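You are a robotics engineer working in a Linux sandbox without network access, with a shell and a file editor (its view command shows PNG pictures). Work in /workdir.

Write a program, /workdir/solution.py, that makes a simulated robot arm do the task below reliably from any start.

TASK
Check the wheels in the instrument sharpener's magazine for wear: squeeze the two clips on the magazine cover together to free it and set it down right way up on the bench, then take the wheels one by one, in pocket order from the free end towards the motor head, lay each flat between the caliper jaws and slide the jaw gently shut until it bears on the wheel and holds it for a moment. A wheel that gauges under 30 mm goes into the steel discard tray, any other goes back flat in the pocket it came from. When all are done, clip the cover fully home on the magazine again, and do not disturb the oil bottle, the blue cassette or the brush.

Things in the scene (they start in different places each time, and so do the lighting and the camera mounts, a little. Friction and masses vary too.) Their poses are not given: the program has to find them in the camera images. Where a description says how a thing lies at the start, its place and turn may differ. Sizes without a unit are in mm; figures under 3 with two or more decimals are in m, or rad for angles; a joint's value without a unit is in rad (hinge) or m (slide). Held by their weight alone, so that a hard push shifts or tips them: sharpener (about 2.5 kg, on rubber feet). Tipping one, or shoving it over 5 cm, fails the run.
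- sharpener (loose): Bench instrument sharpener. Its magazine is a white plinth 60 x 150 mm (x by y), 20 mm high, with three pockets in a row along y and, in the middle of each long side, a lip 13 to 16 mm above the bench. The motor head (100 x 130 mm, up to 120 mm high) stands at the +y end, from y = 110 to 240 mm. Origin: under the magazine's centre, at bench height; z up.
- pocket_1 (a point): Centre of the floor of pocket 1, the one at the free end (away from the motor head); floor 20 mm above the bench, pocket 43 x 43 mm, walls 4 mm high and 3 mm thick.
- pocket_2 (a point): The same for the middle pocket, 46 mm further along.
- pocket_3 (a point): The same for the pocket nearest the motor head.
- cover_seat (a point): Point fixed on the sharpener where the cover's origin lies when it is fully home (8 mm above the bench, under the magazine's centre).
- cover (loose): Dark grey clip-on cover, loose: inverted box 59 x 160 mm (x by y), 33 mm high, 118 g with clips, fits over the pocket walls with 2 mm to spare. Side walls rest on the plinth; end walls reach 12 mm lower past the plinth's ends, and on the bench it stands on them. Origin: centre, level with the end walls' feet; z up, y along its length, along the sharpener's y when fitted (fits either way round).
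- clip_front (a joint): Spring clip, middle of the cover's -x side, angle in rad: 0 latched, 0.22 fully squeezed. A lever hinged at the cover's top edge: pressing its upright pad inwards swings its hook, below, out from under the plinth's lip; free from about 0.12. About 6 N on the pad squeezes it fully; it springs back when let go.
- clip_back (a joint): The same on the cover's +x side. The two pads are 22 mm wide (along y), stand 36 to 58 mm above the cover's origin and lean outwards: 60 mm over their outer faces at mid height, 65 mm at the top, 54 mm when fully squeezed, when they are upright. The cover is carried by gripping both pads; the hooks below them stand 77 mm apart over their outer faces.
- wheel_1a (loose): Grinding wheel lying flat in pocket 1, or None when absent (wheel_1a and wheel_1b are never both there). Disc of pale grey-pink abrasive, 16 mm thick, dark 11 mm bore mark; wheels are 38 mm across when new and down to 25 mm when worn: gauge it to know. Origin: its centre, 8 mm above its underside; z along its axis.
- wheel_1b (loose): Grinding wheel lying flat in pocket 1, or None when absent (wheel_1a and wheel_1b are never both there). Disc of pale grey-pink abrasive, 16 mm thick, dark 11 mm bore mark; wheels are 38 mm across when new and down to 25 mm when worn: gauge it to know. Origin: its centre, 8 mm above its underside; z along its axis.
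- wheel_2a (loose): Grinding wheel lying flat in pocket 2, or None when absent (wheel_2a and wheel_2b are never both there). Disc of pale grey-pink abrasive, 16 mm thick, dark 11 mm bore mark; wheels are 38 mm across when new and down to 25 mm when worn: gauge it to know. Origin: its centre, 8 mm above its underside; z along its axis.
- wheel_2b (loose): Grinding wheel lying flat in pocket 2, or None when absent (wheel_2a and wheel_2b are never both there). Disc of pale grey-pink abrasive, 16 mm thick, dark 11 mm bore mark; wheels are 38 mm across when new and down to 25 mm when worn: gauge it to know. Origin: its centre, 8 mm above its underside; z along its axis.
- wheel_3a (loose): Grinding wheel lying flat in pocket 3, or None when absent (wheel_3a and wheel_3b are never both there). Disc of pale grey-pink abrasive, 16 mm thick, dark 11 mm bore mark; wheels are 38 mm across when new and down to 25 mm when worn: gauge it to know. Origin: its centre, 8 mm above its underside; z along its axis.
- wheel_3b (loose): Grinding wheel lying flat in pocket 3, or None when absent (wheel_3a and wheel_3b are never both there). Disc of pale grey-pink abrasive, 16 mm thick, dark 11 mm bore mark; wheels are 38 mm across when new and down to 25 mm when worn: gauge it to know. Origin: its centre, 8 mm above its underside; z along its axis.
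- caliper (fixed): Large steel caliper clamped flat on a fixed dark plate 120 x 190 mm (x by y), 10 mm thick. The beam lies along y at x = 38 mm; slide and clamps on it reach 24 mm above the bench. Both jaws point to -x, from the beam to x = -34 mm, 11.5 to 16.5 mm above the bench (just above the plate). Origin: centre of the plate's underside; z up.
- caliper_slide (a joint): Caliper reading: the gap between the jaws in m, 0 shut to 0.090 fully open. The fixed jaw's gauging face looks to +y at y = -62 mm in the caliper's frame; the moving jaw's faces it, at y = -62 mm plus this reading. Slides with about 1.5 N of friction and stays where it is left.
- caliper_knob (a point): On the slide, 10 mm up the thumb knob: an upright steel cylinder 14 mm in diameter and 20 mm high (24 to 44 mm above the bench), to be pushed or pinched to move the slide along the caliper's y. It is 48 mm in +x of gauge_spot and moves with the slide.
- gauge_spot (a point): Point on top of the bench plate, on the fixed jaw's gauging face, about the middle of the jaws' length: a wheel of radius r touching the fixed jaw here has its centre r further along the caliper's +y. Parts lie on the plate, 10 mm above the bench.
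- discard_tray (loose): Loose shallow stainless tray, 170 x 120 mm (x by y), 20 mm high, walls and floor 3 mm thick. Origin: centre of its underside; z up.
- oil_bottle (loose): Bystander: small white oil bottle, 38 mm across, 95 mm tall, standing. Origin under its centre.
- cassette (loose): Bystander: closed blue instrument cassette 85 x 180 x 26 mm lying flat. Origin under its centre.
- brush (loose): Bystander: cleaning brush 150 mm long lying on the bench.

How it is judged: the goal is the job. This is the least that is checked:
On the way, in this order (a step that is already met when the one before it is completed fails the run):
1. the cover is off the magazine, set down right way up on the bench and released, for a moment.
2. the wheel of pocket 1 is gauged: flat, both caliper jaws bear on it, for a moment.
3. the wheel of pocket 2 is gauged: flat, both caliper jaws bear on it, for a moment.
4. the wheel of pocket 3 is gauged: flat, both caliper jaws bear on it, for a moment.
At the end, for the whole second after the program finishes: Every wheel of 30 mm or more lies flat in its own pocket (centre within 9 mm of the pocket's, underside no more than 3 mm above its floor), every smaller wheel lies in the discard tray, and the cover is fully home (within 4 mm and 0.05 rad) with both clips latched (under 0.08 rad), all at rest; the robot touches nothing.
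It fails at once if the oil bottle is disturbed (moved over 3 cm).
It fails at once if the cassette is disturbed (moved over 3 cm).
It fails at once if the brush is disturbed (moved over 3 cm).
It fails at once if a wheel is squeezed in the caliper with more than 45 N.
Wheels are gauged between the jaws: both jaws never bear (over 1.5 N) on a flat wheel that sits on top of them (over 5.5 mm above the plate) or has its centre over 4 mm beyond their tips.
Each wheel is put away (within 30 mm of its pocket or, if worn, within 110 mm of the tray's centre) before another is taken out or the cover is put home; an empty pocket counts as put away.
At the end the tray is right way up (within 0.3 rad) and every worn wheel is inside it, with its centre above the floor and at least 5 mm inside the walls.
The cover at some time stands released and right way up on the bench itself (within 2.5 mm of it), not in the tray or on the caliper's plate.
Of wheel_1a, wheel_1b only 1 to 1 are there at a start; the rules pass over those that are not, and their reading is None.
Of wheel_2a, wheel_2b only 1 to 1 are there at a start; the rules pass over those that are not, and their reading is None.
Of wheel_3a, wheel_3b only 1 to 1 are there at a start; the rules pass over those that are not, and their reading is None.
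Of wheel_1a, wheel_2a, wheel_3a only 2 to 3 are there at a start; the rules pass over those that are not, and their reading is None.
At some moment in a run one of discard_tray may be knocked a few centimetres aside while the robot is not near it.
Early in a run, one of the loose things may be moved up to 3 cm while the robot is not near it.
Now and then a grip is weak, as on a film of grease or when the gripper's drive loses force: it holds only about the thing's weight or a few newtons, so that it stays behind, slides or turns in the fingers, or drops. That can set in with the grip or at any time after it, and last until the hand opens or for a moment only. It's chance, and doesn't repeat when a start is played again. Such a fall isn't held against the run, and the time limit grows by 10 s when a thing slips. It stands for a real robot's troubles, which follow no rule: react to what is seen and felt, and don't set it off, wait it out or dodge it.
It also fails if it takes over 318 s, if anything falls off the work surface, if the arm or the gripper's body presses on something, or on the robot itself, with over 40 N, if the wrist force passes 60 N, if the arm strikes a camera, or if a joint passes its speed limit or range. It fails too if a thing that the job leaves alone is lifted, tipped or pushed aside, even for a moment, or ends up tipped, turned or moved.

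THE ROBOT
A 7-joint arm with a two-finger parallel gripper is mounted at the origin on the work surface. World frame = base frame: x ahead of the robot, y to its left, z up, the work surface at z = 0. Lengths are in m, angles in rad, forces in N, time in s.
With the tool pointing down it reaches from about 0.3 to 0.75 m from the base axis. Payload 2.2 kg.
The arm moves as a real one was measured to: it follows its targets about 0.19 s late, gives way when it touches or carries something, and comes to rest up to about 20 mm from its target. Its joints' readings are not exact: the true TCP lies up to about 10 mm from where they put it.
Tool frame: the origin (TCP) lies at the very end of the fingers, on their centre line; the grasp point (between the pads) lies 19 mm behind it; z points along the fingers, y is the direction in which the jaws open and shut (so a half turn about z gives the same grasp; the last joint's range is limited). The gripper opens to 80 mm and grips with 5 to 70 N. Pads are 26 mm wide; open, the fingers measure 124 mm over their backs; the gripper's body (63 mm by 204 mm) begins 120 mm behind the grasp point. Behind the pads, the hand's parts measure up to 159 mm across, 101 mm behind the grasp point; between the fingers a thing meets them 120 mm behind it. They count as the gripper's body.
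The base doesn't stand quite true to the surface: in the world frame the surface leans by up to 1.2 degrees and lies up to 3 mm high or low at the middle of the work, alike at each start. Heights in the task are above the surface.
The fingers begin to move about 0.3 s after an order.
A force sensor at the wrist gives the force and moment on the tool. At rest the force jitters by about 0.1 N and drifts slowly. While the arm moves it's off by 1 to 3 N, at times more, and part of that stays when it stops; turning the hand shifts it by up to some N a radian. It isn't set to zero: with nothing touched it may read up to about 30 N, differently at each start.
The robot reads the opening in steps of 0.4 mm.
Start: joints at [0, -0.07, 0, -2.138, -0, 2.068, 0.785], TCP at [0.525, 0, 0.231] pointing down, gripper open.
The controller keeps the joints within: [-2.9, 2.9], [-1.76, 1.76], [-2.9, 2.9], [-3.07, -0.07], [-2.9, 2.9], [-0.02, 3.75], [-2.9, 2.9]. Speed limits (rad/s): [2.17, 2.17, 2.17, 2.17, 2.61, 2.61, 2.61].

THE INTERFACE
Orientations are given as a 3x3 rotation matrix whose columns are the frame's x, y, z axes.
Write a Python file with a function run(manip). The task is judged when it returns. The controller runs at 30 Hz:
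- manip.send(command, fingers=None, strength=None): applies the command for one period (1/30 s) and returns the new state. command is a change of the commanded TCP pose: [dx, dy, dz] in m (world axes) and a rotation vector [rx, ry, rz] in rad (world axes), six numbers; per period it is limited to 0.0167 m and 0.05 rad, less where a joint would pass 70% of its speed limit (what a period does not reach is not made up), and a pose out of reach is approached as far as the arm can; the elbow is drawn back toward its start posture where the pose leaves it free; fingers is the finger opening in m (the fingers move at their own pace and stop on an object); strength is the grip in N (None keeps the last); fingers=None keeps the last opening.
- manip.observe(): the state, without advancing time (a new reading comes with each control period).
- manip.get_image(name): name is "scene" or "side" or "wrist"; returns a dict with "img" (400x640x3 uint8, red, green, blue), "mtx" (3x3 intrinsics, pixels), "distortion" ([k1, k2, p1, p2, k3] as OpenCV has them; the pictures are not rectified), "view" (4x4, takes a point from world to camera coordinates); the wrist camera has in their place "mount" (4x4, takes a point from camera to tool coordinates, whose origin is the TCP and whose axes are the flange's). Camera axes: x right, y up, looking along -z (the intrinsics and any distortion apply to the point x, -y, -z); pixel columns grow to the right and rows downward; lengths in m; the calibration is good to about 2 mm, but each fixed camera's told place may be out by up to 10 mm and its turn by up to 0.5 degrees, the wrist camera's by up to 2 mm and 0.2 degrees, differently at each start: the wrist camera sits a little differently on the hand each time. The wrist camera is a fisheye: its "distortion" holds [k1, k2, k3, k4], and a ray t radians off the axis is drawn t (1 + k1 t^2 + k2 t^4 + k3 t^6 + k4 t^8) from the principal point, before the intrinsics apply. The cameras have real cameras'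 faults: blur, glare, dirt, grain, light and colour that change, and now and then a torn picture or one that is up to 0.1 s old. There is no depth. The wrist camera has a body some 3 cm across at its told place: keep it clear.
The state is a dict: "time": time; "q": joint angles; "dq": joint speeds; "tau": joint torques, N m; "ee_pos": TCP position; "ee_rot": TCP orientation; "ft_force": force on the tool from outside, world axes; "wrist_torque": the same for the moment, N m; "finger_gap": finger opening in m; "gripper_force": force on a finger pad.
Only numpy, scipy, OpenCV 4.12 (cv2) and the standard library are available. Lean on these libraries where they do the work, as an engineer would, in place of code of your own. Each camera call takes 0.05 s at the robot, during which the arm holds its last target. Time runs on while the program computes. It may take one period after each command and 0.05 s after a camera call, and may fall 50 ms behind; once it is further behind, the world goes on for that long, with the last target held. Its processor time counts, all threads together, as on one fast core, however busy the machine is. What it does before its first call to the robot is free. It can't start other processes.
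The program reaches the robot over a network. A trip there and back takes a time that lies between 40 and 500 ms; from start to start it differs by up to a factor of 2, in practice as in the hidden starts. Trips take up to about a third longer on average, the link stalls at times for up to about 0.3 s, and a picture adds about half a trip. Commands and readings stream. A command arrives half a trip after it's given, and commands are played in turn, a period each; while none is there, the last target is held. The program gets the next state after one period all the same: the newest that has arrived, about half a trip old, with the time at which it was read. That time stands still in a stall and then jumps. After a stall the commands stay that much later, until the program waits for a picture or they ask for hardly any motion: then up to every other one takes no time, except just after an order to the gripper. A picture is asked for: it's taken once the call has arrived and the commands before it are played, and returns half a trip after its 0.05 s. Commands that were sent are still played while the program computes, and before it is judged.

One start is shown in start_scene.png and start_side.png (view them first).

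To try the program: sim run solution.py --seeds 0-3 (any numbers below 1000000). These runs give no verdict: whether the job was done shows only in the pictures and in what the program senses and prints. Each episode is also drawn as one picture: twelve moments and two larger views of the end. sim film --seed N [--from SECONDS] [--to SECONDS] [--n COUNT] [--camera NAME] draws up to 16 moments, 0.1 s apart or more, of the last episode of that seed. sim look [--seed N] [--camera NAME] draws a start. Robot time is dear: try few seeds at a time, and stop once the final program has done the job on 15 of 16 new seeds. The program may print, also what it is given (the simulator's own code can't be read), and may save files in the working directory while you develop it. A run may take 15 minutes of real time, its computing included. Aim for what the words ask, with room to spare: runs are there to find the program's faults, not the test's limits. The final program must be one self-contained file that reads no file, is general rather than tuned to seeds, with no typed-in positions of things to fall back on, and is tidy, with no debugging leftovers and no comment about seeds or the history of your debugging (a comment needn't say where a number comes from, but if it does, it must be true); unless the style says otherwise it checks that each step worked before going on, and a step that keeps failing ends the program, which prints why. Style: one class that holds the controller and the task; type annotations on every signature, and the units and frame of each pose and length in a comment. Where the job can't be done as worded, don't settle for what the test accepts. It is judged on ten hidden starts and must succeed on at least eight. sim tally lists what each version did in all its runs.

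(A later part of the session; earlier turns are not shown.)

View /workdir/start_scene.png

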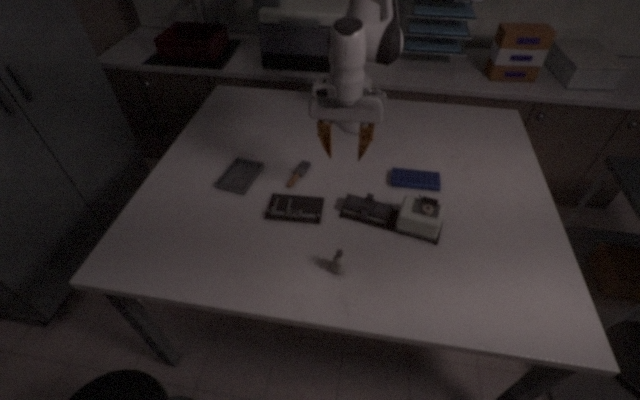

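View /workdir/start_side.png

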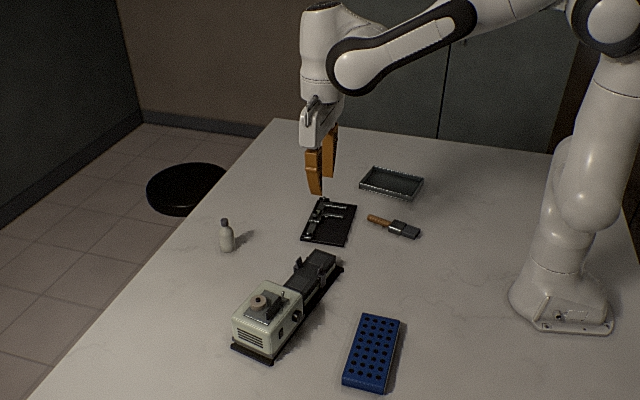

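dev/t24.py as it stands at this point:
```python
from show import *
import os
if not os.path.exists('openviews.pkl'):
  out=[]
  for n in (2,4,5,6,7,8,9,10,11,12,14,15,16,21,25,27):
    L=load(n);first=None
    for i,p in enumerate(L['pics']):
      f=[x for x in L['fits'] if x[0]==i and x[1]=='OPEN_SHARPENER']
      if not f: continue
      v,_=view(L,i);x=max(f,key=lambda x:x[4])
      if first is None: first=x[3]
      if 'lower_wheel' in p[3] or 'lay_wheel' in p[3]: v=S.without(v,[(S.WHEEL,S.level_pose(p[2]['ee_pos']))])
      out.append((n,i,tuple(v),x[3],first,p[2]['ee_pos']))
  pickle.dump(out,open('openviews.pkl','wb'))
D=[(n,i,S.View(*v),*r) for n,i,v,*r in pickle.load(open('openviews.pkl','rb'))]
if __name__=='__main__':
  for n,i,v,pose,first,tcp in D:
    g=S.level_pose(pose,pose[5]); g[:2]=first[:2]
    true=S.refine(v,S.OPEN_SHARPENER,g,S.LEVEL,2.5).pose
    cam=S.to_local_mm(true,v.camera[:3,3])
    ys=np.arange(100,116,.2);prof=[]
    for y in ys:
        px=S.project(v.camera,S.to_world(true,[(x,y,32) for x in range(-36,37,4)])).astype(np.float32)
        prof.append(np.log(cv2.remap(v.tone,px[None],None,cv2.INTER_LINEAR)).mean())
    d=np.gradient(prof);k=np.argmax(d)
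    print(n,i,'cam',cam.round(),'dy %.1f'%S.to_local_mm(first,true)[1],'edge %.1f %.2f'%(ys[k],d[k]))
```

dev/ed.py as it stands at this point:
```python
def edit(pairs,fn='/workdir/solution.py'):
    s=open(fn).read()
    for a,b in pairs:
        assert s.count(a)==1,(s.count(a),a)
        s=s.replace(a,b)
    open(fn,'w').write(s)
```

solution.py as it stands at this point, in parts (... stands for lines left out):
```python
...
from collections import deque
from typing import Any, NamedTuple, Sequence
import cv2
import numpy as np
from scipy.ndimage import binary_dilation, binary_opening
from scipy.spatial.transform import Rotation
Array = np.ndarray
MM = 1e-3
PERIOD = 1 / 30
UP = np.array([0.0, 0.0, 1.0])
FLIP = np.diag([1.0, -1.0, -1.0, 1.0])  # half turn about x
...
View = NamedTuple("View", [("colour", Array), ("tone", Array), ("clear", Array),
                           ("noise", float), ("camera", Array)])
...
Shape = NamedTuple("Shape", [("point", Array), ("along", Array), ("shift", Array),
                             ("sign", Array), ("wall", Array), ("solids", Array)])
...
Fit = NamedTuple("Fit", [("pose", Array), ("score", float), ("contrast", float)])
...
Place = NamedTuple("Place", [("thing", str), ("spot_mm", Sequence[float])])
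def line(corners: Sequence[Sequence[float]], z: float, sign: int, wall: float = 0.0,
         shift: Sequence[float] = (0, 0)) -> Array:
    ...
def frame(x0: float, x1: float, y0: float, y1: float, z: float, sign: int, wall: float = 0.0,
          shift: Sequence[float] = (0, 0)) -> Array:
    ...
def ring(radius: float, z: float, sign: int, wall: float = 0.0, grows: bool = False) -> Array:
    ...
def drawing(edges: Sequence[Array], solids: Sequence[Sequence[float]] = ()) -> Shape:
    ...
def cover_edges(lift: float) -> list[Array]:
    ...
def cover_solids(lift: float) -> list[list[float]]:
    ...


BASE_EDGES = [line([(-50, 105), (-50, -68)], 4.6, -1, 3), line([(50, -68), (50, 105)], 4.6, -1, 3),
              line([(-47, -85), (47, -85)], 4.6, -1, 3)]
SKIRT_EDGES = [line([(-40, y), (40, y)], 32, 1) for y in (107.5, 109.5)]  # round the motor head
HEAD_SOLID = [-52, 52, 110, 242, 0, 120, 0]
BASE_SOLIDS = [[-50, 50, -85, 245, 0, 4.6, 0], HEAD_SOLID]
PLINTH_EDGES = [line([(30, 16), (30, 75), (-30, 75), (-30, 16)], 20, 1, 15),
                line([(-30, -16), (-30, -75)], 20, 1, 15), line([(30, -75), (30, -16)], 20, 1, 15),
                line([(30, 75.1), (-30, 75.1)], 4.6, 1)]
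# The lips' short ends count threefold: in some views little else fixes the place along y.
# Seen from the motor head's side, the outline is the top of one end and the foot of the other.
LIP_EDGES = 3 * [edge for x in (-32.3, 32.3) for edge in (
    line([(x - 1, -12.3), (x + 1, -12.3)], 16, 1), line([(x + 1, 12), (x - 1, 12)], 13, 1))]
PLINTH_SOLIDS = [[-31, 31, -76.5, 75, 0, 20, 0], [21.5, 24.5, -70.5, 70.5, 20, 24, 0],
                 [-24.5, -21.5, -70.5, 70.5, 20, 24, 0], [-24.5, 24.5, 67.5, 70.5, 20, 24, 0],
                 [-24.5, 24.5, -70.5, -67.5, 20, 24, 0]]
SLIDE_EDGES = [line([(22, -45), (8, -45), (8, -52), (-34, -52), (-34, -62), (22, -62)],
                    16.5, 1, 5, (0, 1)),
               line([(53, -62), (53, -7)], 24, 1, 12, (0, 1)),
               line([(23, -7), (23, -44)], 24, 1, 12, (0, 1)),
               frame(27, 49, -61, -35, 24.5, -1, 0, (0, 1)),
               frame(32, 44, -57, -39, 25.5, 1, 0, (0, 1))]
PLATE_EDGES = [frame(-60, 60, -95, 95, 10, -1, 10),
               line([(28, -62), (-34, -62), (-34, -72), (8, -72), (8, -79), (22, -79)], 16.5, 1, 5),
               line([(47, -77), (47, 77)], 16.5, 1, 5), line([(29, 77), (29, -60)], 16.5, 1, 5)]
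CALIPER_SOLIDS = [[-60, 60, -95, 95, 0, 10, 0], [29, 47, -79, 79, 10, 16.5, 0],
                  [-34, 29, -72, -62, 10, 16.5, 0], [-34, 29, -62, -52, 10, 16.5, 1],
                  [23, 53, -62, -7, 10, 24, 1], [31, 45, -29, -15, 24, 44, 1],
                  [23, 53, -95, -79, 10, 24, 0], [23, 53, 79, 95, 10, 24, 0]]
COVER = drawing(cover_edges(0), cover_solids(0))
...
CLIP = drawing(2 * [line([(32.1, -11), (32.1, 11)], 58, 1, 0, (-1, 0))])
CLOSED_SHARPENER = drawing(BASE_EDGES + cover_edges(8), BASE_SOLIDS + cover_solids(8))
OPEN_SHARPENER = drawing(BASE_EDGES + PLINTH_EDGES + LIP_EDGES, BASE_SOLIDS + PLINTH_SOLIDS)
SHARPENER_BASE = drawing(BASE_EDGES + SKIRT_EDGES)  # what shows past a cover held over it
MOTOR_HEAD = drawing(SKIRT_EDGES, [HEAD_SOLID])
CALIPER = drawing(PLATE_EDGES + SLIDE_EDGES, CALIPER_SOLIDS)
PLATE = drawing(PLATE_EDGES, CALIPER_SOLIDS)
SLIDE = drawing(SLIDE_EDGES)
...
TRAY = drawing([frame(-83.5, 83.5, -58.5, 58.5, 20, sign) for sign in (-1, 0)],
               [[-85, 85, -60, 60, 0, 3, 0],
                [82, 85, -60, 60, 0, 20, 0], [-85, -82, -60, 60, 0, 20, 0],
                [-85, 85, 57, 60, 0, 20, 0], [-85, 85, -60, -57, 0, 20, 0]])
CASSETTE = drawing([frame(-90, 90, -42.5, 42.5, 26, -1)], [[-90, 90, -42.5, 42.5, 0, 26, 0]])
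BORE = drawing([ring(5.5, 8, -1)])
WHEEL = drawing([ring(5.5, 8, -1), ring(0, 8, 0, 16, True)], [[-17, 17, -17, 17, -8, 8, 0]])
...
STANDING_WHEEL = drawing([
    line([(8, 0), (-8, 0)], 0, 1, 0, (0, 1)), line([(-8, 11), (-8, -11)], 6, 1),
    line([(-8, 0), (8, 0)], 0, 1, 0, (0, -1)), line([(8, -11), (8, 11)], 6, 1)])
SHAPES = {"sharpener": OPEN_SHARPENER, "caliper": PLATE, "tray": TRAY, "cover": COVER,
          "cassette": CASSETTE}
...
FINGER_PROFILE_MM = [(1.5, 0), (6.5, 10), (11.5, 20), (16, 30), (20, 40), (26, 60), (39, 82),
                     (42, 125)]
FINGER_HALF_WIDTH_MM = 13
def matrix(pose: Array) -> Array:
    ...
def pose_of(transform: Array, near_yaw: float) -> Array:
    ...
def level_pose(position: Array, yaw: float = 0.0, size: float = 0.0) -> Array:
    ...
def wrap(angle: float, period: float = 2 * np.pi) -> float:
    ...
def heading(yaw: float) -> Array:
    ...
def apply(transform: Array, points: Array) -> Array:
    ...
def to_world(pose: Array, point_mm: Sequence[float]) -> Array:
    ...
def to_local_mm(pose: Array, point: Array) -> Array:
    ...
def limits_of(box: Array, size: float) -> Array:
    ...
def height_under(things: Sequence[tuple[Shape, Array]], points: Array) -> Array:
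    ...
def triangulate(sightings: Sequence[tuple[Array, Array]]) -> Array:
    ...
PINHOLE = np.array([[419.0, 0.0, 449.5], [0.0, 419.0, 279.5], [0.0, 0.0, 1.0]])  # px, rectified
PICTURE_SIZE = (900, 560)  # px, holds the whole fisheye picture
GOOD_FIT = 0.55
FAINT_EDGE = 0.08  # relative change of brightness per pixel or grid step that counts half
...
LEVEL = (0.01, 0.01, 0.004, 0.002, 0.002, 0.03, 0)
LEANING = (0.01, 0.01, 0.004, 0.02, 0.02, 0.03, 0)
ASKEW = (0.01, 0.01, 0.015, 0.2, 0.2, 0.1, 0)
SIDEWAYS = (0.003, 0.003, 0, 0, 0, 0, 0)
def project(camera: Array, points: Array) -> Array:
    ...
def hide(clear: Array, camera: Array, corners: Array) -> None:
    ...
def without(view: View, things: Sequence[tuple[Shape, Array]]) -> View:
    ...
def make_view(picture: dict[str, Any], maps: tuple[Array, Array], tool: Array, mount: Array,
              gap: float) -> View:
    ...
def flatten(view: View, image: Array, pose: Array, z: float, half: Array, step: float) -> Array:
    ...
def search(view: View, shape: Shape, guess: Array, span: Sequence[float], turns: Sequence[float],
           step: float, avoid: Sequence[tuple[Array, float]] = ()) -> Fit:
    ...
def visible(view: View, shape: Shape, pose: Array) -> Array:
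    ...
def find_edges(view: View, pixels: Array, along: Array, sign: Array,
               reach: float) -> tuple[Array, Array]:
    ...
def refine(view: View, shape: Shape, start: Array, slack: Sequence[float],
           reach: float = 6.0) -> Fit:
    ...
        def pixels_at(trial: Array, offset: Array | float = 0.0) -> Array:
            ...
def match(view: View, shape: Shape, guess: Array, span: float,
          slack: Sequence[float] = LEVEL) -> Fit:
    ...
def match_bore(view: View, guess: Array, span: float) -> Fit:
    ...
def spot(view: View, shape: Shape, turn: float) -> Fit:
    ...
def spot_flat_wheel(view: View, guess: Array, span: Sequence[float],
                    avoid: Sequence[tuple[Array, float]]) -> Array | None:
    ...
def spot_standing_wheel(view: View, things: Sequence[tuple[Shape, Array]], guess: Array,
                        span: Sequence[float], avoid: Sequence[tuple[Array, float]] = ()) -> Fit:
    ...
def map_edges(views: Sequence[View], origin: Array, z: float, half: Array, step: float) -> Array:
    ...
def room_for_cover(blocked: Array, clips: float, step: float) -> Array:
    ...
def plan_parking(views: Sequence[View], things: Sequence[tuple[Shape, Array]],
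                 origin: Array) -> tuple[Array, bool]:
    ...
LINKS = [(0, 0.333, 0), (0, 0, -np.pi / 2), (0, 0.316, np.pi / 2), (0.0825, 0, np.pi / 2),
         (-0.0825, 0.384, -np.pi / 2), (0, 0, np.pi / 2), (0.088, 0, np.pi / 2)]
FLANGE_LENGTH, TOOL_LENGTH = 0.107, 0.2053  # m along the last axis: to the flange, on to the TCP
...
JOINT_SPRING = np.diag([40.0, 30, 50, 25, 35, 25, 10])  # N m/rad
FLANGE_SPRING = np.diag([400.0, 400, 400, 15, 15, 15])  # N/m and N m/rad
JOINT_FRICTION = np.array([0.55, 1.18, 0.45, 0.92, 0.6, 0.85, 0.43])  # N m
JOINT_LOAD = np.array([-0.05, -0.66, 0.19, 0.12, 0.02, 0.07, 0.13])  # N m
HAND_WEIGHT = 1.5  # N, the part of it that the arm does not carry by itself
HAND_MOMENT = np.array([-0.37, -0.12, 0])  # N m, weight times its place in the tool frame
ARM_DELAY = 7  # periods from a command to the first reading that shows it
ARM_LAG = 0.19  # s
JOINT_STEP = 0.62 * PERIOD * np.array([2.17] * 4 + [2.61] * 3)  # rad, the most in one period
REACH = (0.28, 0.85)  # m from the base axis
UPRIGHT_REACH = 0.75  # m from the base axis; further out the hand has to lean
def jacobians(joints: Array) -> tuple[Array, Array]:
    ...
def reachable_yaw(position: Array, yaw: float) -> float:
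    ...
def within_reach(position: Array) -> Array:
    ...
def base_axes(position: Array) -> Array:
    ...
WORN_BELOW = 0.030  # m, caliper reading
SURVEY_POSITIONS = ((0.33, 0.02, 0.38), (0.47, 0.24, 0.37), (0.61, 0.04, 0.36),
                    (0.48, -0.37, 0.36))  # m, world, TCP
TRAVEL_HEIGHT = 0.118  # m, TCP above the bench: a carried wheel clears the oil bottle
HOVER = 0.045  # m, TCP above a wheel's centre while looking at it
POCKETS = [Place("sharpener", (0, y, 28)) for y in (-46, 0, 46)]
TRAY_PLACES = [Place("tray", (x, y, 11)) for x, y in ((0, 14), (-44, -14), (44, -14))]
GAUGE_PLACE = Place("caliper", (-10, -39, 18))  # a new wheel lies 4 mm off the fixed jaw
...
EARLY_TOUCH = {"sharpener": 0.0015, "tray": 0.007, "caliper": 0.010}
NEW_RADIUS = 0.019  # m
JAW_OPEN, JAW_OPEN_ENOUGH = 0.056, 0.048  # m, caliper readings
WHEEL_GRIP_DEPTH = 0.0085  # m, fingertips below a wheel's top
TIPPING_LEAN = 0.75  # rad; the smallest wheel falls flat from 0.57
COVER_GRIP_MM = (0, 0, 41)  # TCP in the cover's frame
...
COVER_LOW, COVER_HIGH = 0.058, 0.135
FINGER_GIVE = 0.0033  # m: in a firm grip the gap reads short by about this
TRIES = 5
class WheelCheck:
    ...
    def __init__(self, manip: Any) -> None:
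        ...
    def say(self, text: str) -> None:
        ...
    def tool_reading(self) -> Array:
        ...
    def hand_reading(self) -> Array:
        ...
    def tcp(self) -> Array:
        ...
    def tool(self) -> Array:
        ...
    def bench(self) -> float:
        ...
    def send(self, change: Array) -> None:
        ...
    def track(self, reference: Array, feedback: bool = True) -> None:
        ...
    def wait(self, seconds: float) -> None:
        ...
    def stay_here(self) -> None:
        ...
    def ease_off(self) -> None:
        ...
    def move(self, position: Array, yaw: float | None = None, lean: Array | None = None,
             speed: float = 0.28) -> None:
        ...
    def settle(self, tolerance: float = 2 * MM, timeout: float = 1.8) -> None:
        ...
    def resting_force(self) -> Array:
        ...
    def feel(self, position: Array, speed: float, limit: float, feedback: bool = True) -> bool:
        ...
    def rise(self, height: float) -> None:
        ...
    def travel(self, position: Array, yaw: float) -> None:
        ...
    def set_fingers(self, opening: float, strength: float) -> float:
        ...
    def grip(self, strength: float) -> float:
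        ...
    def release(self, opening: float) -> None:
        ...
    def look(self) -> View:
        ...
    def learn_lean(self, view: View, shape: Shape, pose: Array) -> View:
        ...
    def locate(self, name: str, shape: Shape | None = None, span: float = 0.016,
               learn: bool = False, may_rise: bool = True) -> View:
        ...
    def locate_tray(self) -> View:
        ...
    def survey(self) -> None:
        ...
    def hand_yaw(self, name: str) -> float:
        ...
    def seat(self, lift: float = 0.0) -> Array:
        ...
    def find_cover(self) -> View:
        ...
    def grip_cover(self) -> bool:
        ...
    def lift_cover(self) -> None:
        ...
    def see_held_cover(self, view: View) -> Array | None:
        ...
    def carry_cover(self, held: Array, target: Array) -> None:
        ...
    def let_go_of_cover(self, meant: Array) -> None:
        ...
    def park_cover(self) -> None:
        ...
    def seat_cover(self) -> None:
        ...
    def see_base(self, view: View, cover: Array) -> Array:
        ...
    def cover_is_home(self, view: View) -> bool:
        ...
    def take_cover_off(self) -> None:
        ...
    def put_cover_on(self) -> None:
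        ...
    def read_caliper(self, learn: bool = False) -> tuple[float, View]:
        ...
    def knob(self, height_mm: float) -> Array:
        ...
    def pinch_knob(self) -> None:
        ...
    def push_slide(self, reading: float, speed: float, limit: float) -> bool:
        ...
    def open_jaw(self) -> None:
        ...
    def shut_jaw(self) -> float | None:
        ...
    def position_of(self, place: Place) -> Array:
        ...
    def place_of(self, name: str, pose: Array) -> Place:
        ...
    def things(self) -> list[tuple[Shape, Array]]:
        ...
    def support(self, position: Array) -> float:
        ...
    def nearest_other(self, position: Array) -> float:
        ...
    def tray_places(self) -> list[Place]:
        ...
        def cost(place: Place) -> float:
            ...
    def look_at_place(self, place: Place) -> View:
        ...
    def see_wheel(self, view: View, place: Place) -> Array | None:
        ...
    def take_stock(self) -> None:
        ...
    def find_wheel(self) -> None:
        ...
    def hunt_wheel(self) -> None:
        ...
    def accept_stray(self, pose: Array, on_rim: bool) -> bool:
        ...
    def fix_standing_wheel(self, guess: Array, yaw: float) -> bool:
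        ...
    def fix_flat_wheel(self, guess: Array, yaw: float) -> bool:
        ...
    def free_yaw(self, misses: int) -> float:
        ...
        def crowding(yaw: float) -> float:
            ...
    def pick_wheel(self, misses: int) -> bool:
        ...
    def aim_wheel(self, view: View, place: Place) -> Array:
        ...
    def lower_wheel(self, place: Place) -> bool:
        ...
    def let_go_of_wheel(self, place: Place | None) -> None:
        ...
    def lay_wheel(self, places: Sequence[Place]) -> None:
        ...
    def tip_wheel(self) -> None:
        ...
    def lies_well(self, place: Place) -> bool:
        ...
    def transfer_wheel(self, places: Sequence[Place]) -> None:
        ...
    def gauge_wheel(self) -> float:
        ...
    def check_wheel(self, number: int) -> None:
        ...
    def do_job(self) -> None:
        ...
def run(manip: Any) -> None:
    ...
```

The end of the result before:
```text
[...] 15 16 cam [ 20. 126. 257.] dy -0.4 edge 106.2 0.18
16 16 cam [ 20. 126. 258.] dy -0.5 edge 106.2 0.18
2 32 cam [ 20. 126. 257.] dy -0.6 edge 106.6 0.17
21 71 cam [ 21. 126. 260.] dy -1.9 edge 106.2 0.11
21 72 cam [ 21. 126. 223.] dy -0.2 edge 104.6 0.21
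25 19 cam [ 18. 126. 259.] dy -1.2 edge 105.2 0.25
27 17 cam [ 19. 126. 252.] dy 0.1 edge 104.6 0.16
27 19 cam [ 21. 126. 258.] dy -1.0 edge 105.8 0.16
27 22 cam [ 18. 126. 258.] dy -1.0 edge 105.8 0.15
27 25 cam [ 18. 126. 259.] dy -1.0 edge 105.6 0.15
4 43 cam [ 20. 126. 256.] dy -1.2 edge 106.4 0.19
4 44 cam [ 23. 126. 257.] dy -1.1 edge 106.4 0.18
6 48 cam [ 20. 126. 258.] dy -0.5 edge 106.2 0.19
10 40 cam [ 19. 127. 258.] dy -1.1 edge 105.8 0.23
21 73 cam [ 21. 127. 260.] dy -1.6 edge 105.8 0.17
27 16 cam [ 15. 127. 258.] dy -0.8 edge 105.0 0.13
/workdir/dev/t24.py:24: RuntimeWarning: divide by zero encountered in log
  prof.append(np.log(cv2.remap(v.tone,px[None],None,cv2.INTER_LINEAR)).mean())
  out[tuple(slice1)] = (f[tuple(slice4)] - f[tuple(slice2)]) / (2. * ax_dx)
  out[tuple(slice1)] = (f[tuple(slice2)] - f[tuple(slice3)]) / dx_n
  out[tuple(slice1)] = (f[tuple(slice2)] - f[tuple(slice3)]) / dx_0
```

```bash
cd /workdir/dev; cat > t25.py <<'E'
from t24 import *
line=S.line
def shape(top_wall,foot_n,top_n=1,extra=()):
    P=[line([(30,16),(30,75)],20,1,15),line([(-30,75),(-30,16)],20,1,15),line([(-30,-16),(-30,-75)],20,1,15),line([(30,-75),(30,-16)],20,1,15)]
    P+=top_n*[line([(30,75),(-30,75)],20,1,top_wall)]+foot_n*[line([(30,75.1),(-30,75.1)],4.6,1)]+list(extra)
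    return S.drawing(S.BASE_EDGES+P+S.LIP_EDGES,S.BASE_SOLIDS+S.PLINTH_SOLIDS)
V=dict(now=S.OPEN_SHARPENER,t0f1=shape(0,1),t0f2=shape(0,2),t0f3=shape(0,3),t15f2=shape(15,2))
M={k:[] for k in V}
for n,i,v,pose,first,tcp in D:
    g=S.level_pose(pose,pose[5]); g[:2]=first[:2]
    true=S.refine(v,S.OPEN_SHARPENER,g,S.LEVEL,2.5).pose
    cam=S.to_local_mm(true,v.camera[:3,3]);row=[]
    for k,sh in V.items():
        fs=[S.refine(v,sh,S.level_pose(S.to_world(true,(0,dy,0)),true[5]),S.LEVEL) for dy in (-5,-3.5,-2,0,2,3.5,5)]
        r=[(S.to_local_mm(true,f.pose)[1],f.contrast+.2*f.score,f.score) for f in fs]
        t=max([x for x in r if abs(x[0])<1.2],key=lambda x:x[1],default=(9,0,0));fa=max([x for x in r if abs(x[0])>=1.2],key=lambda x:x[1],default=(0,0,0))
        M[k].append((t[1]-fa[1],t[2],t[0]));row.append('%5.2f(%2.0f) s%.2f'%(t[1]-fa[1],fa[0],t[2]))
    if cam[1]>100 or min(M[k][-1][0] for k in V)<0.1: print(n,i,cam.round(),' | '.join(row))
for k in V: a=np.array(M[k]);print(k,np.sort(a[:,0])[:6].round(2),np.sort(a[:,1])[:4].round(2),np.abs(a[:,2]).max().round(2))
E
python3 t25.py
```

```text
2 23 [ 22.  78. 260.] -0.37(-4) s0.00 | -0.38(-3) s0.00 | -0.43(-4) s0.00 | -0.46(-4) s0.00 | -0.41(-4) s0.00
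2 30 [ 23.  76. 255.] -0.65(-3) s0.00 | -0.66(-3) s0.00 | -0.70(-3) s0.00 | -0.73(-3) s0.00 | -0.69(-3) s0.00
2 32 [ 20. 126. 257.] -0.11(-4) s0.44 | -0.04(-3) s0.42 | -0.09(-4) s0.42 | -0.10(-4) s0.42 | -0.11(-4) s0.42
4 36 [ 18. 125. 257.]  0.01(-3) s0.54 |  0.05( 1) s0.51 |  0.00(-3) s0.50 | -0.03(-3) s0.50 | -0.07(-3) s0.50
4 43 [ 20. 126. 256.] -0.00(-3) s0.58 |  0.04(-6) s0.60 |  0.03(-3) s0.52 |  0.02(-3) s0.52 |  0.02(-3) s0.57
4 44 [ 23. 126. 257.] -0.00(-4) s0.49 |  0.03(-4) s0.49 |  0.04(-4) s0.49 |  0.02(-3) s0.50 |  0.01(-3) s0.51
6 47 [ 20. 125. 257.]  0.01(-3) s0.47 |  0.07(-3) s0.54 |  0.04(-3) s0.54 |  0.03(-3) s0.57 |  0.02(-3) s0.55
6 48 [ 20. 126. 258.]  0.12(-3) s0.86 |  0.16(-2) s0.92 |  0.03(-3) s0.73 |  0.04(-3) s0.78 |  0.12(-3) s0.97
7 36 [ 17. 125. 256.] -0.01( 2) s0.55 | -0.33(-6) s0.56 |  0.00( 2) s0.55 | -0.01( 2) s0.55 | -0.02( 2) s0.55
9 17 [ 17.  33. 257.]  0.03( 5) s0.56 |  0.03( 5) s0.56 |  0.03( 5) s0.56 |  0.03( 5) s0.56 |  0.03( 5) s0.56
10 25 [ 16. 125. 259.]  0.11(-3) s0.88 |  0.25(-3) s0.98 |  0.18(-3) s0.94 |  0.16(-3) s0.96 |  0.07(-3) s0.92
10 32 [ 19. 125. 256.] -0.02(-3) s0.56 |  0.08(-3) s0.56 |  0.06(-3) s0.56 |  0.04(-3) s0.56 | -0.03(-3) s0.56
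10 38 [ 19. 124. 257.]  0.07(-3) s0.96 |  0.14(-2) s0.97 |  0.11(-3) s0.97 |  0.09(-3) s0.97 |  0.04(-3) s0.97
10 39 [ 19. 123. 220.] -0.58(-2) s0.00 | -0.52( 2) s0.00 | -0.57(-2) s0.00 | -0.61(-2) s0.00 | -0.65(-2) s0.00
10 40 [ 19. 127. 258.]  0.05(-3) s0.87 |  0.19(-3) s0.98 |  0.07(-3) s0.82 |  0.11(-3) s0.95 |  0.03(-3) s0.91
12 16 [ 19. 126. 254.]  0.00(-4) s0.50 |  0.04( 4) s0.58 |  0.03(-1) s0.57 | -0.04(-1) s0.57 | -0.00(-4) s0.52
12 31 [ 19.  80. 254.]  0.10(-5) s0.56 |  0.10(-5) s0.56 |  0.14(-5) s0.56 |  0.13(-5) s0.56 |  0.10(-5) s0.56
14 16 [ 19. 126. 257.] -0.03(-4) s0.51 | -0.04(-4) s0.33 |  0.04(-4) s0.51 |  0.03(-4) s0.50 | -0.03(-4) s0.51
15 16 [ 20. 126. 257.] -0.02(-4) s0.51 |  0.07(-4) s0.52 |  0.04(-4) s0.52 |  0.02(-4) s0.51 | -0.02(-4) s0.51
16 16 [ 20. 126. 258.] -0.01(-4) s0.52 |  0.08(-4) s0.52 |  0.05(-4) s0.51 |  0.03(-4) s0.52 | -0.02(-4) s0.51
21 64 [ 17. 125. 259.]  0.17(-2) s0.96 |  0.17( 4) s0.96 |  0.16( 4) s0.88 |  0.19(-2) s0.89 |  0.14(-2) s0.97
21 71 [ 21. 126. 260.] -0.68(-1) s0.00 |  0.06( 2) s0.73 | -0.71(-1) s0.00 | -0.74(-1) s0.00 | -0.72(-1) s0.00
21 72 [ 21. 126. 223.]  0.04(-4) s0.93 |  0.10( 3) s0.95 |  0.04( 3) s0.66 |  0.09(-4) s0.74 |  0.07(-4) s0.96
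21 73 [ 21. 127. 260.]  0.29( 5) s0.96 |  0.17( 4) s0.96 |  0.23( 4) s0.95 |  0.26( 4) s0.94 |  0.34( 5) s0.96
25 18 [ 18.  31. 258.] -0.03( 4) s0.51 | -0.03( 4) s0.51 | -0.03( 4) s0.51 | -0.03( 4) s0.51 | -0.03( 4) s0.51
25 19 [ 18. 126. 259.]  0.02(-3) s0.76 |  0.18(-3) s0.90 |  0.16(-3) s0.93 |  0.12(-3) s0.91 |  0.02(-3) s0.85
27 16 [ 15. 127. 258.] -0.05(-3) s0.66 |  0.13(-3) s0.84 |  0.11(-3) s0.89 |  0.10(-3) s0.91 | -0.03(-3) s0.79
27 17 [ 19. 126. 252.]  0.05(-2) s0.57 | -0.14( 1) s0.31 | -0.05( 1) s0.54 | -0.60( 1) s0.00 | -0.01(-2) s0.56
27 18 [ 19. 125. 220.] -0.00(-2) s0.54 | -0.47( 2) s0.00 | -0.00(-2) s0.54 |  0.00(-2) s0.54 |  0.01(-2) s0.54
27 19 [ 21. 126. 258.] -0.10(-3) s0.50 |  0.02(-3) s0.52 |  0.03(-3) s0.52 |  0.05(-3) s0.51 | -0.07(-3) s0.51
27 20 [ 18. 123. 252.]  0.05(-2) s0.56 |  0.07(-4) s0.55 |  0.08(-2) s0.59 |  0.08(-2) s0.59 | -0.01(-2) s0.60
27 21 [ 18. 122. 221.] -0.01(-2) s0.53 |  0.03(-2) s0.53 |  0.03(-2) s0.53 |  0.02(-2) s0.53 | -0.01(-2) s0.53
27 22 [ 18. 126. 258.]  0.01(-3) s0.76 |  0.17(-3) s0.85 |  0.14(-3) s0.89 |  0.12(-3) s0.91 | -0.02(-3) s0.77
27 23 [ 19. 124. 252.]  0.05(-2) s0.56 | -0.52( 1) s0.00 | -0.57( 1) s0.00 | -0.60( 1) s0.00 | -0.02(-2) s0.57
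27 24 [ 18. 123. 221.]  0.00(-2) s0.55 |  0.04(-4) s0.55 |  0.04(-2) s0.55 |  0.05(-2) s0.55 |  0.01(-2) s0.55
27 25 [ 18. 126. 259.] -0.03(-3) s0.67 |  0.17(-3) s0.88 |  0.12(-3) s0.89 |  0.07(-3) s0.88 | -0.03(-3) s0.79
now [-0.68 -0.65 -0.58 -0.37 -0.11 -0.1 ] [0. 0. 0. 0.] 9.0
t0f1 [-0.66 -0.52 -0.52 -0.47 -0.38 -0.33] [0. 0. 0. 0.] 9.0
t0f2 [-0.71 -0.7  -0.57 -0.57 -0.43 -0.09] [0. 0. 0. 0.] 9.0
t0f3 [-0.74 -0.73 -0.61 -0.6  -0.6  -0.46] [0. 0. 0. 0.] 9.0
t15f2 [-0.72 -0.69 -0.65 -0.41 -0.11 -0.07] [0. 0. 0. 0.] 9.0
```

```bash
cd /workdir/dev; python3 - <<'E'
from t24 import *
for n,i,v,pose,first,tcp in D:
  if (n,i) in ((27,21),(27,17),(2,30)):
    g=S.level_pose(pose,pose[5]); g[:2]=first[:2]
    f=S.refine(v,S.OPEN_SHARPENER,g,S.LEVEL,2.5)
    print(np.round(pose*1e3,1),np.round(first*1e3,1),np.round(f.pose*1e3,1),f.score)
    m=S.match(v,S.OPEN_SHARPENER,g,0.016);print(np.round(m.pose*1e3,1),m.score)
E
```

```text
[634.6 210.1   2.1  -0.5  -1.5  83.5   0. ] [632.1 212.3   2.3  -1.1  -2.1  81.2   0. ] [631.  212.6   4.8   0.2  -0.   85.7   0. ] 0.12001932427865616
[634.6 209.9   2.   -0.5  -1.4  83.7   0. ] 0.9170983012791629
[620.7 160.2   2.2  -0.2  -0.5 190.1   0. ] [617.2 163.3   1.4   0.6  -1.3 189.6   0. ] [617.4 163.5   6.3  -0.3  -0.2 196.7   0. ] 0.5578947368421052
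[620.1 163.2   2.    0.3  -0.6 190.    0. ] 0.8018937271277821
[619.6 163.5   2.    0.1  -0.7 191.1   0. ] [617.2 163.3   1.4   0.6  -1.3 189.6   0. ] [616.9 163.8   5.7   0.    0.1 193.8   0. ] 0.5609756097560976
[619.6 163.5   1.9   0.1  -0.7 191.1   0. ] 0.9367997265273887
```

```bash
cd /workdir/dev; sed -i 's/g=S.level_pose(pose,pose\[5\]); g\[:2\]=first\[:2\]/g=S.level_pose(S.to_world(pose,(0,S.to_local_mm(pose,first)[1]-0.5,0)),pose[5])/; s/S.LEVEL,2.5).pose/S.LEVEL,3.5).pose/' t25.py; python3 t25.py
```

```text
2 23 [ 18.  77. 259.] -0.99(-4) s0.00 | -0.99(-4) s0.00 | -0.98(-4) s0.00 | -0.99(-4) s0.00 | -0.99(-4) s0.00
2 30 [ 20.  76. 257.] -0.99(-3) s0.00 | -0.99(-3) s0.00 | -1.00(-3) s0.00 | -1.01(-3) s0.00 | -1.00(-3) s0.00
2 32 [ 16. 126. 257.]  0.12(-3) s0.94 |  0.13(-5) s0.77 |  0.07(-3) s0.71 |  0.06(-3) s0.77 |  0.09(-3) s0.95
4 36 [ 14. 126. 258.]  0.12(-3) s0.95 |  0.20( 3) s0.98 |  0.10(-3) s0.85 |  0.04(-3) s0.82 |  0.07(-3) s0.96
4 43 [ 16. 126. 256.]  0.08(-3) s0.95 |  0.16(-5) s0.98 |  0.18(-3) s0.98 |  0.14(-3) s0.99 |  0.04(-3) s0.97
4 44 [ 18. 126. 257.]  0.10(-3) s0.88 |  0.21( 3) s0.98 |  0.17(-3) s0.99 |  0.06(-3) s0.85 |  0.05(-3) s0.91
6 47 [ 16. 125. 258.]  0.08(-3) s0.86 |  0.18(-3) s0.90 |  0.06(-3) s0.75 |  0.04(-3) s0.78 |  0.07(-3) s0.91
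6 48 [ 17. 126. 258.]  0.12(-3) s0.86 |  0.16(-2) s0.92 |  0.03(-3) s0.73 |  0.03(-3) s0.78 |  0.12(-3) s0.97
7 36 [ 15. 125. 258.]  0.08(-3) s0.85 |  0.17(-2) s0.92 |  0.14(-3) s0.93 |  0.09(-3) s0.87 |  0.10(-3) s0.91
9 17 [ 17.  33. 257.]  0.03( 5) s0.56 |  0.03( 5) s0.56 |  0.03( 5) s0.56 |  0.03( 5) s0.56 |  0.03( 5) s0.56
10 25 [ 14. 125. 258.]  0.11(-3) s0.88 |  0.24(-3) s0.98 |  0.17(-3) s0.94 |  0.15(-3) s0.96 |  0.09(-3) s0.92
10 32 [ 14. 126. 257.]  0.00(-3) s0.84 |  0.16(-5) s0.91 |  0.14(-3) s0.94 |  0.11(-3) s0.95 | -0.01(-3) s0.91
10 38 [ 17. 123. 256.]  0.07(-3) s0.96 |  0.14(-3) s0.97 |  0.11(-3) s0.97 |  0.09(-3) s0.97 |  0.04(-3) s0.97
10 39 [ 17. 124. 223.]  0.01(-3) s0.93 |  0.24(-3) s0.98 |  0.18(-3) s0.98 |  0.14(-3) s0.96 |  0.01(-3) s0.96
10 40 [ 17. 127. 257.]  0.05(-3) s0.87 |  0.19(-3) s0.98 |  0.08(-3) s0.84 |  0.11(-3) s0.95 |  0.03(-3) s0.91
12 16 [ 15. 127. 257.]  0.09(-3) s0.88 |  0.23(-3) s0.90 |  0.19(-3) s0.94 |  0.16(-3) s0.96 |  0.07(-3) s0.92
14 16 [ 15. 126. 257.]  0.09(-3) s0.88 |  0.23( 3) s0.90 |  0.20(-3) s0.94 |  0.17(-3) s0.96 |  0.07(-3) s0.92
15 16 [ 15. 126. 257.]  0.12(-3) s0.87 |  0.23( 3) s0.90 |  0.21(-3) s0.94 |  0.18(-3) s0.96 |  0.09(-3) s0.92
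16 16 [ 15. 126. 257.]  0.12(-3) s0.87 |  0.23( 3) s0.90 |  0.21(-3) s0.94 |  0.18(-3) s0.95 |  0.09(-3) s0.92
21 64 [ 14. 125. 258.]  0.17(-3) s0.96 |  0.16( 3) s0.96 |  0.16( 4) s0.88 |  0.19(-3) s0.89 |  0.15(-3) s0.97
21 71 [ 15. 126. 257.]  0.11(-3) s0.93 |  0.07( 3) s0.94 |  0.12( 3) s0.89 |  0.15( 3) s0.87 |  0.12(-3) s0.95
21 72 [ 18. 126. 225.]  0.04(-3) s0.93 | -0.06( 4) s0.61 |  0.04( 4) s0.66 |  0.09(-3) s0.74 |  0.08(-3) s0.96
21 73 [ 17. 127. 258.]  0.18(-3) s0.96 |  0.17( 3) s0.96 |  0.22( 3) s0.95 |  0.22(-3) s0.94 |  0.16(-3) s0.97
25 18 [ 18.  34. 257.] -0.04( 3) s0.42 | -0.04( 3) s0.42 | -0.04( 3) s0.42 | -0.04( 3) s0.42 | -0.04( 3) s0.42
25 19 [ 17. 126. 258.]  0.01(-3) s0.76 |  0.18(-3) s0.90 |  0.14(-3) s0.89 |  0.12(-3) s0.91 |  0.02(-3) s0.85
27 16 [ 13. 127. 257.] -0.05(-3) s0.66 |  0.13(-3) s0.84 |  0.11(-3) s0.89 |  0.10(-3) s0.91 | -0.03(-3) s0.79
27 17 [ 15. 127. 256.]  0.02(-3) s0.80 |  0.16( 3) s0.82 |  0.16(-3) s0.88 |  0.15(-3) s0.91 |  0.05(-3) s0.89
27 18 [ 16. 125. 224.]  0.07(-3) s0.94 |  0.22( 4) s0.97 |  0.16(-3) s0.90 |  0.11(-3) s0.86 |  0.07(-3) s0.97
27 19 [ 17. 126. 257.] -0.02(-3) s0.67 |  0.16(-3) s0.85 |  0.10(-3) s0.85 |  0.09(-3) s0.88 | -0.01(-3) s0.79
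27 20 [ 15. 124. 256.]  0.01(-3) s0.81 |  0.18(-3) s0.87 |  0.15(-3) s0.91 |  0.13(-3) s0.93 |  0.02(-3) s0.89
27 21 [ 16. 123. 224.]  0.03(-3) s0.94 |  0.10(-3) s0.71 |  0.09(-3) s0.80 |  0.08(-3) s0.85 |  0.02(-3) s0.97
27 22 [ 16. 125. 257.]  0.01(-3) s0.76 |  0.17(-3) s0.85 |  0.14(-3) s0.89 |  0.11(-3) s0.90 | -0.02(-3) s0.77
27 23 [ 15. 125. 256.] -0.01(-3) s0.81 |  0.19(-3) s0.89 |  0.15(-3) s0.92 |  0.13(-3) s0.94 |  0.01(-3) s0.89
27 24 [ 16. 124. 224.]  0.03(-3) s0.94 |  0.12(-3) s0.71 |  0.11(-3) s0.80 |  0.11(-3) s0.85 |  0.04(-3) s0.97
27 25 [ 16. 126. 257.] -0.03(-3) s0.67 |  0.17(-3) s0.88 |  0.12(-3) s0.89 |  0.07(-3) s0.88 | -0.03(-3) s0.79
now [-0.99 -0.99 -0.05 -0.04 -0.03 -0.02] [0.   0.   0.42 0.56] 9.0
t0f1 [-0.99 -0.99 -0.06 -0.04  0.03  0.07] [0.   0.   0.42 0.56] 9.0
t0f2 [-1.   -0.98 -0.04  0.03  0.03  0.04] [0.   0.   0.42 0.56] 9.0
t0f3 [-1.01 -0.99 -0.04  0.03  0.03  0.04] [0.   0.   0.42 0.56] 9.0
t15f2 [-1.   -0.99 -0.04 -0.03 -0.03 -0.02] [0.   0.   0.42 0.56] 9.0
```

```bash
cd /workdir/dev; cp ../solution.py sol_v25.py; python3 - <<'E'
from ed import edit
edit([('''PLINTH_EDGES = [line([(30, 16), (30, 75), (-30, 75), (-30, 16)], 20, 1, 15),
                line([(-30, -16), (-30, -75)], 20, 1, 15), line([(30, -75), (30, -16)], 20, 1, 15),
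                line([(30, 75.1), (-30, 75.1)], 4.6, 1)]
''','''PLINTH_EDGES = [line(side, 20, 1, 15) for y in (-75, 16)
                for side in ([(30, y), (30, y + 59)], [(-30, y + 59), (-30, y)])]
# The end towards the motor head: its top, and twice its foot, so that neither passes for the other.
PLINTH_EDGES += [line([(30, 75), (-30, 75)], z, 1) for z in (20, 4.6, 4.6)]
''')])
E
cat > t26.py <<'E'
from t24 import *
import sol_v25 as O
rng=np.random.default_rng(0);R={0:[],1:[]}
for n,i,v,pose,first,tcp in D:
    out=[]
    for k,sh in enumerate((O.OPEN_SHARPENER,S.OPEN_SHARPENER)):
        res=[]
        for _ in range(6):
            g=S.level_pose(pose,pose[5]);g[:2]+=rng.uniform(-.004,.004,2)
            m=S.match(v,sh,g,0.016);res.append((float(S.to_local_mm(first,m.pose)[1]),float(m.score)))
        a=np.array(res);out.append(a);R[k].append(a)
    if any(np.ptp(a[:,0])>1 or np.abs(a[:,0]+.4).max()>1.6 or a[:,1].min()<0.6 for a in out):
        print(n,i,S.to_local_mm(first,tcp).round(),' | '.join(' '.join('%.1f/%.2f'%tuple(x) for x in np.unique(a.round(1),axis=0)) for a in out))
for k in R: a=np.vstack(R[k]);print(k,len(a),(np.abs(a[:,0]+.4)>1.6).sum(),np.percentile(a[:,1],[0,5,50]).round(2))
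E
python3 t26.py
```

```text
2 23 [ 2. -3. 73.] -4.1/1.00 | -3.8/0.80
2 30 [ 3. -3. 72.] -2.6/0.90 | -2.4/0.80
9 17 [-0. -0. 73.] -17.6/0.50 7.2/0.50 | -17.6/0.50 -17.6/0.60 7.2/0.50
10 39 [ 2. 43. 39.] -0.5/0.90 | -0.0/1.00 3.0/0.90
21 71 [ 2. 45. 72.] -1.2/0.90 | -0.6/0.90 -0.5/0.90 2.0/0.80
21 72 [ 4. 45. 40.] -0.6/0.90 | 3.0/0.90
25 18 [-0. -0. 73.] -21.5/0.40 -21.2/0.40 5.6/0.70 5.7/0.70 5.9/0.60 | -21.7/0.40 5.8/0.70 5.9/0.60 13.1/0.20 13.2/0.30
27 16 [ 0. 47. 72.] -3.7/0.90 | -0.2/0.80
27 19 [ 4. 45. 73.] -3.8/0.80 -0.8/0.70 | -0.4/0.90
27 21 [ 2. 42. 41.] -0.3/0.90 | 0.3/1.00 3.1/0.80
27 23 [ 2. 44. 73.] -3.7/0.90 -0.7/0.80 | -0.4/0.90
27 25 [ 4. 45. 73.] -3.7/0.90 | -0.3/0.90
0 504 45 [0.36 0.76 0.94]
1 504 33 [0.17 0.78 0.94]
```

```bash
cd /workdir/dev; cat > t27.py <<'E'
from t24 import *
import sol_v25 as O
D=[d for d in D if (d[0],d[1]) not in ((9,17),(25,18),(2,23),(2,30))]
line=S.line
def shape(P,y,z,k=1):
    solids=[S.BASE_SOLIDS[0],[-52,52,110,242,0,z,0],[-52,52,125,242,0,120,0]]+S.PLINTH_SOLIDS
    return S.drawing(S.BASE_EDGES+P+S.LIP_EDGES+k*[line([(-40,y),(40,y)],z,1,z)],solids)
V=dict(old=O.OPEN_SHARPENER,new=S.OPEN_SHARPENER,oh=shape(O.PLINTH_EDGES,110,80),nh=shape(S.PLINTH_EDGES,110,80))
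if __name__=='__main__':
  rng=np.random.default_rng(0);R={k:[] for k in V};M={k:[] for k in V}
  for n,i,v,pose,first,tcp in D:
    g=S.level_pose(S.to_world(pose,(0,S.to_local_mm(pose,first)[1]-0.5,0)),pose[5])
    true=S.refine(v,O.OPEN_SHARPENER,g,S.LEVEL,3.5).pose;row=[]
    for k,sh in V.items():
        fs=[S.refine(v,sh,S.level_pose(S.to_world(true,(0,dy,0)),true[5]),S.LEVEL) for dy in (-5,-3.5,-2,0,2,3.5,5)]
        r=[(S.to_local_mm(true,f.pose)[1],f.contrast+.2*f.score,f.score) for f in fs]
        t=max([x for x in r if abs(x[0])<1.2],key=lambda x:x[1],default=(9,0,0));fa=max([x for x in r if abs(x[0])>=1.2],key=lambda x:x[1],default=(0,0,0))
        M[k].append((t[1]-fa[1],t[2],t[0]));row.append('%5.2f(%2.0f) s%.2f d%4.1f'%(t[1]-fa[1],fa[0],t[2],t[0]+S.to_local_mm(first,true)[1]))
        for _ in range(6):
            g=S.level_pose(true,true[5]);g[:2]+=rng.uniform(-.004,.004,2)
            m=S.match(v,sh,g,0.016);R[k].append((float(S.to_local_mm(true,m.pose)[1]),float(m.score)))
    if S.to_local_mm(first,tcp)[1]>25 or min(M[k][-1][0] for k in V)<0.1: print(n,i,S.to_local_mm(first,tcp).round(),' | '.join(row))
  for k in V: a=np.array(M[k]);b=np.array(R[k]);print(k,np.sort(a[:,0])[:6].round(2),np.sort(a[:,1])[:4].round(2),'bad',(np.abs(b[:,0])>1.2).sum(),len(b))
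E
python3 t27.py
```

```text
2 32 [ 1. 45. 73.]  0.12(-3) s0.94 d-0.6 |  0.09( 3) s0.82 d 0.2 |  0.24(-3) s0.92 d-0.0 |  0.07( 3) s0.83 d 0.2
4 36 [ 1. 45. 73.]  0.12(-3) s0.95 d-0.9 |  0.15( 3) s0.97 d-0.3 |  0.20( 3) s0.98 d-0.5 |  0.15( 3) s0.97 d-0.3
4 43 [ 2. 45. 72.]  0.08(-3) s0.95 d-1.0 |  0.09( 3) s0.96 d-0.5 |  0.22( 3) s0.98 d-0.7 |  0.13( 3) s0.98 d-0.5
4 44 [ 4. 45. 73.]  0.10(-3) s0.88 d-1.1 |  0.17( 3) s0.97 d-0.5 |  0.21( 2) s0.98 d-0.7 |  0.29( 5) s0.98 d-0.5
6 47 [ 1. 45. 74.]  0.08(-3) s0.86 d-0.4 |  0.09( 3) s0.88 d 0.3 |  0.26(-3) s0.93 d-0.0 |  0.28( 3) s0.93 d 0.2
6 48 [ 3. 45. 74.]  0.12(-3) s0.86 d-0.5 |  0.08( 3) s0.88 d 0.2 |  0.29(-3) s0.93 d-0.2 |  0.26( 3) s0.93 d 0.1
7 36 [ 1. 44. 74.]  0.08(-3) s0.85 d-0.7 |  0.08( 3) s0.84 d-0.1 |  0.21( 3) s0.92 d-0.3 |  0.09( 3) s0.92 d-0.1
10 25 [ 1. 44. 73.]  0.11(-3) s0.88 d-0.6 |  0.12( 3) s0.97 d-0.1 |  0.27(-3) s0.88 d-0.5 |  0.26( 3) s0.93 d-0.2
10 32 [ 1. 44. 72.]  0.00(-3) s0.84 d-1.0 |  0.01( 3) s0.83 d-0.4 |  0.22( 2) s0.87 d-0.9 |  0.24( 3) s0.86 d-0.6
10 38 [ 2. 43. 71.]  0.07(-3) s0.96 d-1.2 |  0.08( 3) s0.96 d-0.8 |  0.27(-3) s0.92 d-1.1 |  0.30( 5) s0.92 d-0.9
10 39 [ 2. 43. 39.]  0.01(-3) s0.93 d-0.5 |  0.03( 4) s0.95 d-0.0 |  0.22( 2) s0.90 d-0.5 |  0.16( 4) s0.90 d-0.2
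10 40 [ 4. 45. 73.]  0.05(-3) s0.87 d-1.0 |  0.14( 3) s0.97 d-0.3 |  0.23(-3) s0.88 d-0.8 |  0.27( 3) s0.93 d-0.5
12 16 [ 1. 47. 73.]  0.09(-3) s0.88 d-0.4 |  0.10( 3) s0.88 d 0.0 |  0.26(-3) s0.92 d-0.2 |  0.28( 3) s0.93 d-0.0
14 16 [ 0. 46. 73.]  0.09(-3) s0.88 d-0.4 |  0.09( 3) s0.88 d 0.1 |  0.27(-3) s0.92 d-0.0 |  0.30( 3) s0.93 d 0.1
15 16 [ 1. 46. 73.]  0.12(-3) s0.87 d-0.4 |  0.09( 3) s0.88 d 0.1 |  0.28(-3) s0.92 d-0.0 |  0.30(-5) s0.93 d 0.1
16 16 [ 0. 46. 73.]  0.12(-3) s0.87 d-0.4 |  0.09( 3) s0.88 d 0.1 |  0.28(-3) s0.92 d-0.0 |  0.29(-5) s0.93 d 0.1
21 64 [ 1. 44. 73.]  0.17(-3) s0.96 d-1.0 |  0.10( 3) s0.94 d-0.3 |  0.24(-2) s0.93 d-0.9 |  0.16( 3) s0.92 d-0.7
21 71 [ 2. 45. 72.]  0.11(-3) s0.93 d-1.2 |  0.02( 3) s0.92 d-0.5 |  0.21(-3) s0.92 d-1.1 |  0.09( 3) s0.90 d-0.8
21 72 [ 4. 45. 40.]  0.04(-3) s0.93 d-0.6 | -0.02( 4) s0.90 d 0.1 |  0.19(-3) s0.88 d-0.5 |  0.09( 4) s0.88 d-0.2
21 73 [ 3. 45. 73.]  0.18(-3) s0.96 d-1.1 |  0.09( 3) s0.94 d-0.5 |  0.26( 2) s0.93 d-1.0 |  0.14( 3) s0.92 d-0.8
25 19 [ 1. 45. 73.]  0.01(-3) s0.76 d-1.0 |  0.11( 3) s0.88 d-0.7 |  0.21(-3) s0.85 d-1.1 |  0.27(-5) s0.95 d-1.0
27 16 [ 0. 47. 72.] -0.05(-3) s0.66 d-0.6 |  0.09( 3) s0.84 d-0.2 |  0.18(-3) s0.81 d-0.7 |  0.26( 3) s0.93 d-0.4
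27 17 [ 2. 45. 73.]  0.02(-3) s0.80 d-0.7 |  0.03( 3) s0.88 d-0.3 |  0.27(-3) s0.90 d-0.7 |  0.17( 3) s0.90 d-0.5
27 18 [ 2. 45. 40.]  0.07(-3) s0.94 d-0.3 |  0.01( 4) s0.95 d 0.2 |  0.31(-3) s0.97 d-0.4 |  0.25( 4) s0.98 d-0.2
27 19 [ 4. 45. 73.] -0.02(-3) s0.67 d-0.8 |  0.10( 3) s0.88 d-0.4 |  0.19(-3) s0.82 d-0.8 |  0.23( 3) s0.93 d-0.5
27 20 [ 2. 43. 73.]  0.01(-3) s0.81 d-0.6 |  0.01( 3) s0.80 d-0.3 |  0.24(-3) s0.90 d-0.7 |  0.21( 3) s0.96 d-0.5
27 21 [ 2. 42. 41.]  0.03(-3) s0.94 d-0.3 |  0.08( 3) s0.95 d 0.3 |  0.27(-3) s0.97 d-0.3 |  0.19( 3) s0.79 d-0.2
27 22 [ 4. 44. 73.]  0.01(-3) s0.76 d-0.7 |  0.09( 3) s0.84 d-0.4 |  0.19(-3) s0.80 d-0.7 |  0.27( 3) s0.93 d-0.6
27 23 [ 2. 44. 73.] -0.01(-3) s0.81 d-0.7 |  0.06( 3) s0.92 d-0.4 |  0.25(-3) s0.90 d-0.8 |  0.26( 3) s0.96 d-0.6
27 24 [ 2. 43. 40.]  0.03(-3) s0.94 d-0.4 |  0.04( 4) s0.95 d 0.3 |  0.28(-3) s0.97 d-0.4 |  0.10( 3) s0.75 d-0.3
27 25 [ 4. 45. 73.] -0.03(-3) s0.67 d-0.8 |  0.10( 3) s0.88 d-0.3 |  0.18(-3) s0.82 d-0.8 |  0.24( 3) s0.93 d-0.5
old [-0.05 -0.03 -0.02 -0.01  0.    0.01] [0.66 0.67 0.67 0.76] bad 23 480
new [-0.02  0.01  0.01  0.01  0.02  0.03] [0.78 0.79 0.79 0.79] bad 8 480
oh [0.16 0.16 0.17 0.17 0.17 0.18] [0.8  0.81 0.82 0.82] bad 0 480
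nh [0.07 0.09 0.09 0.09 0.1  0.11] [0.75 0.78 0.79 0.79] bad 1 480
```

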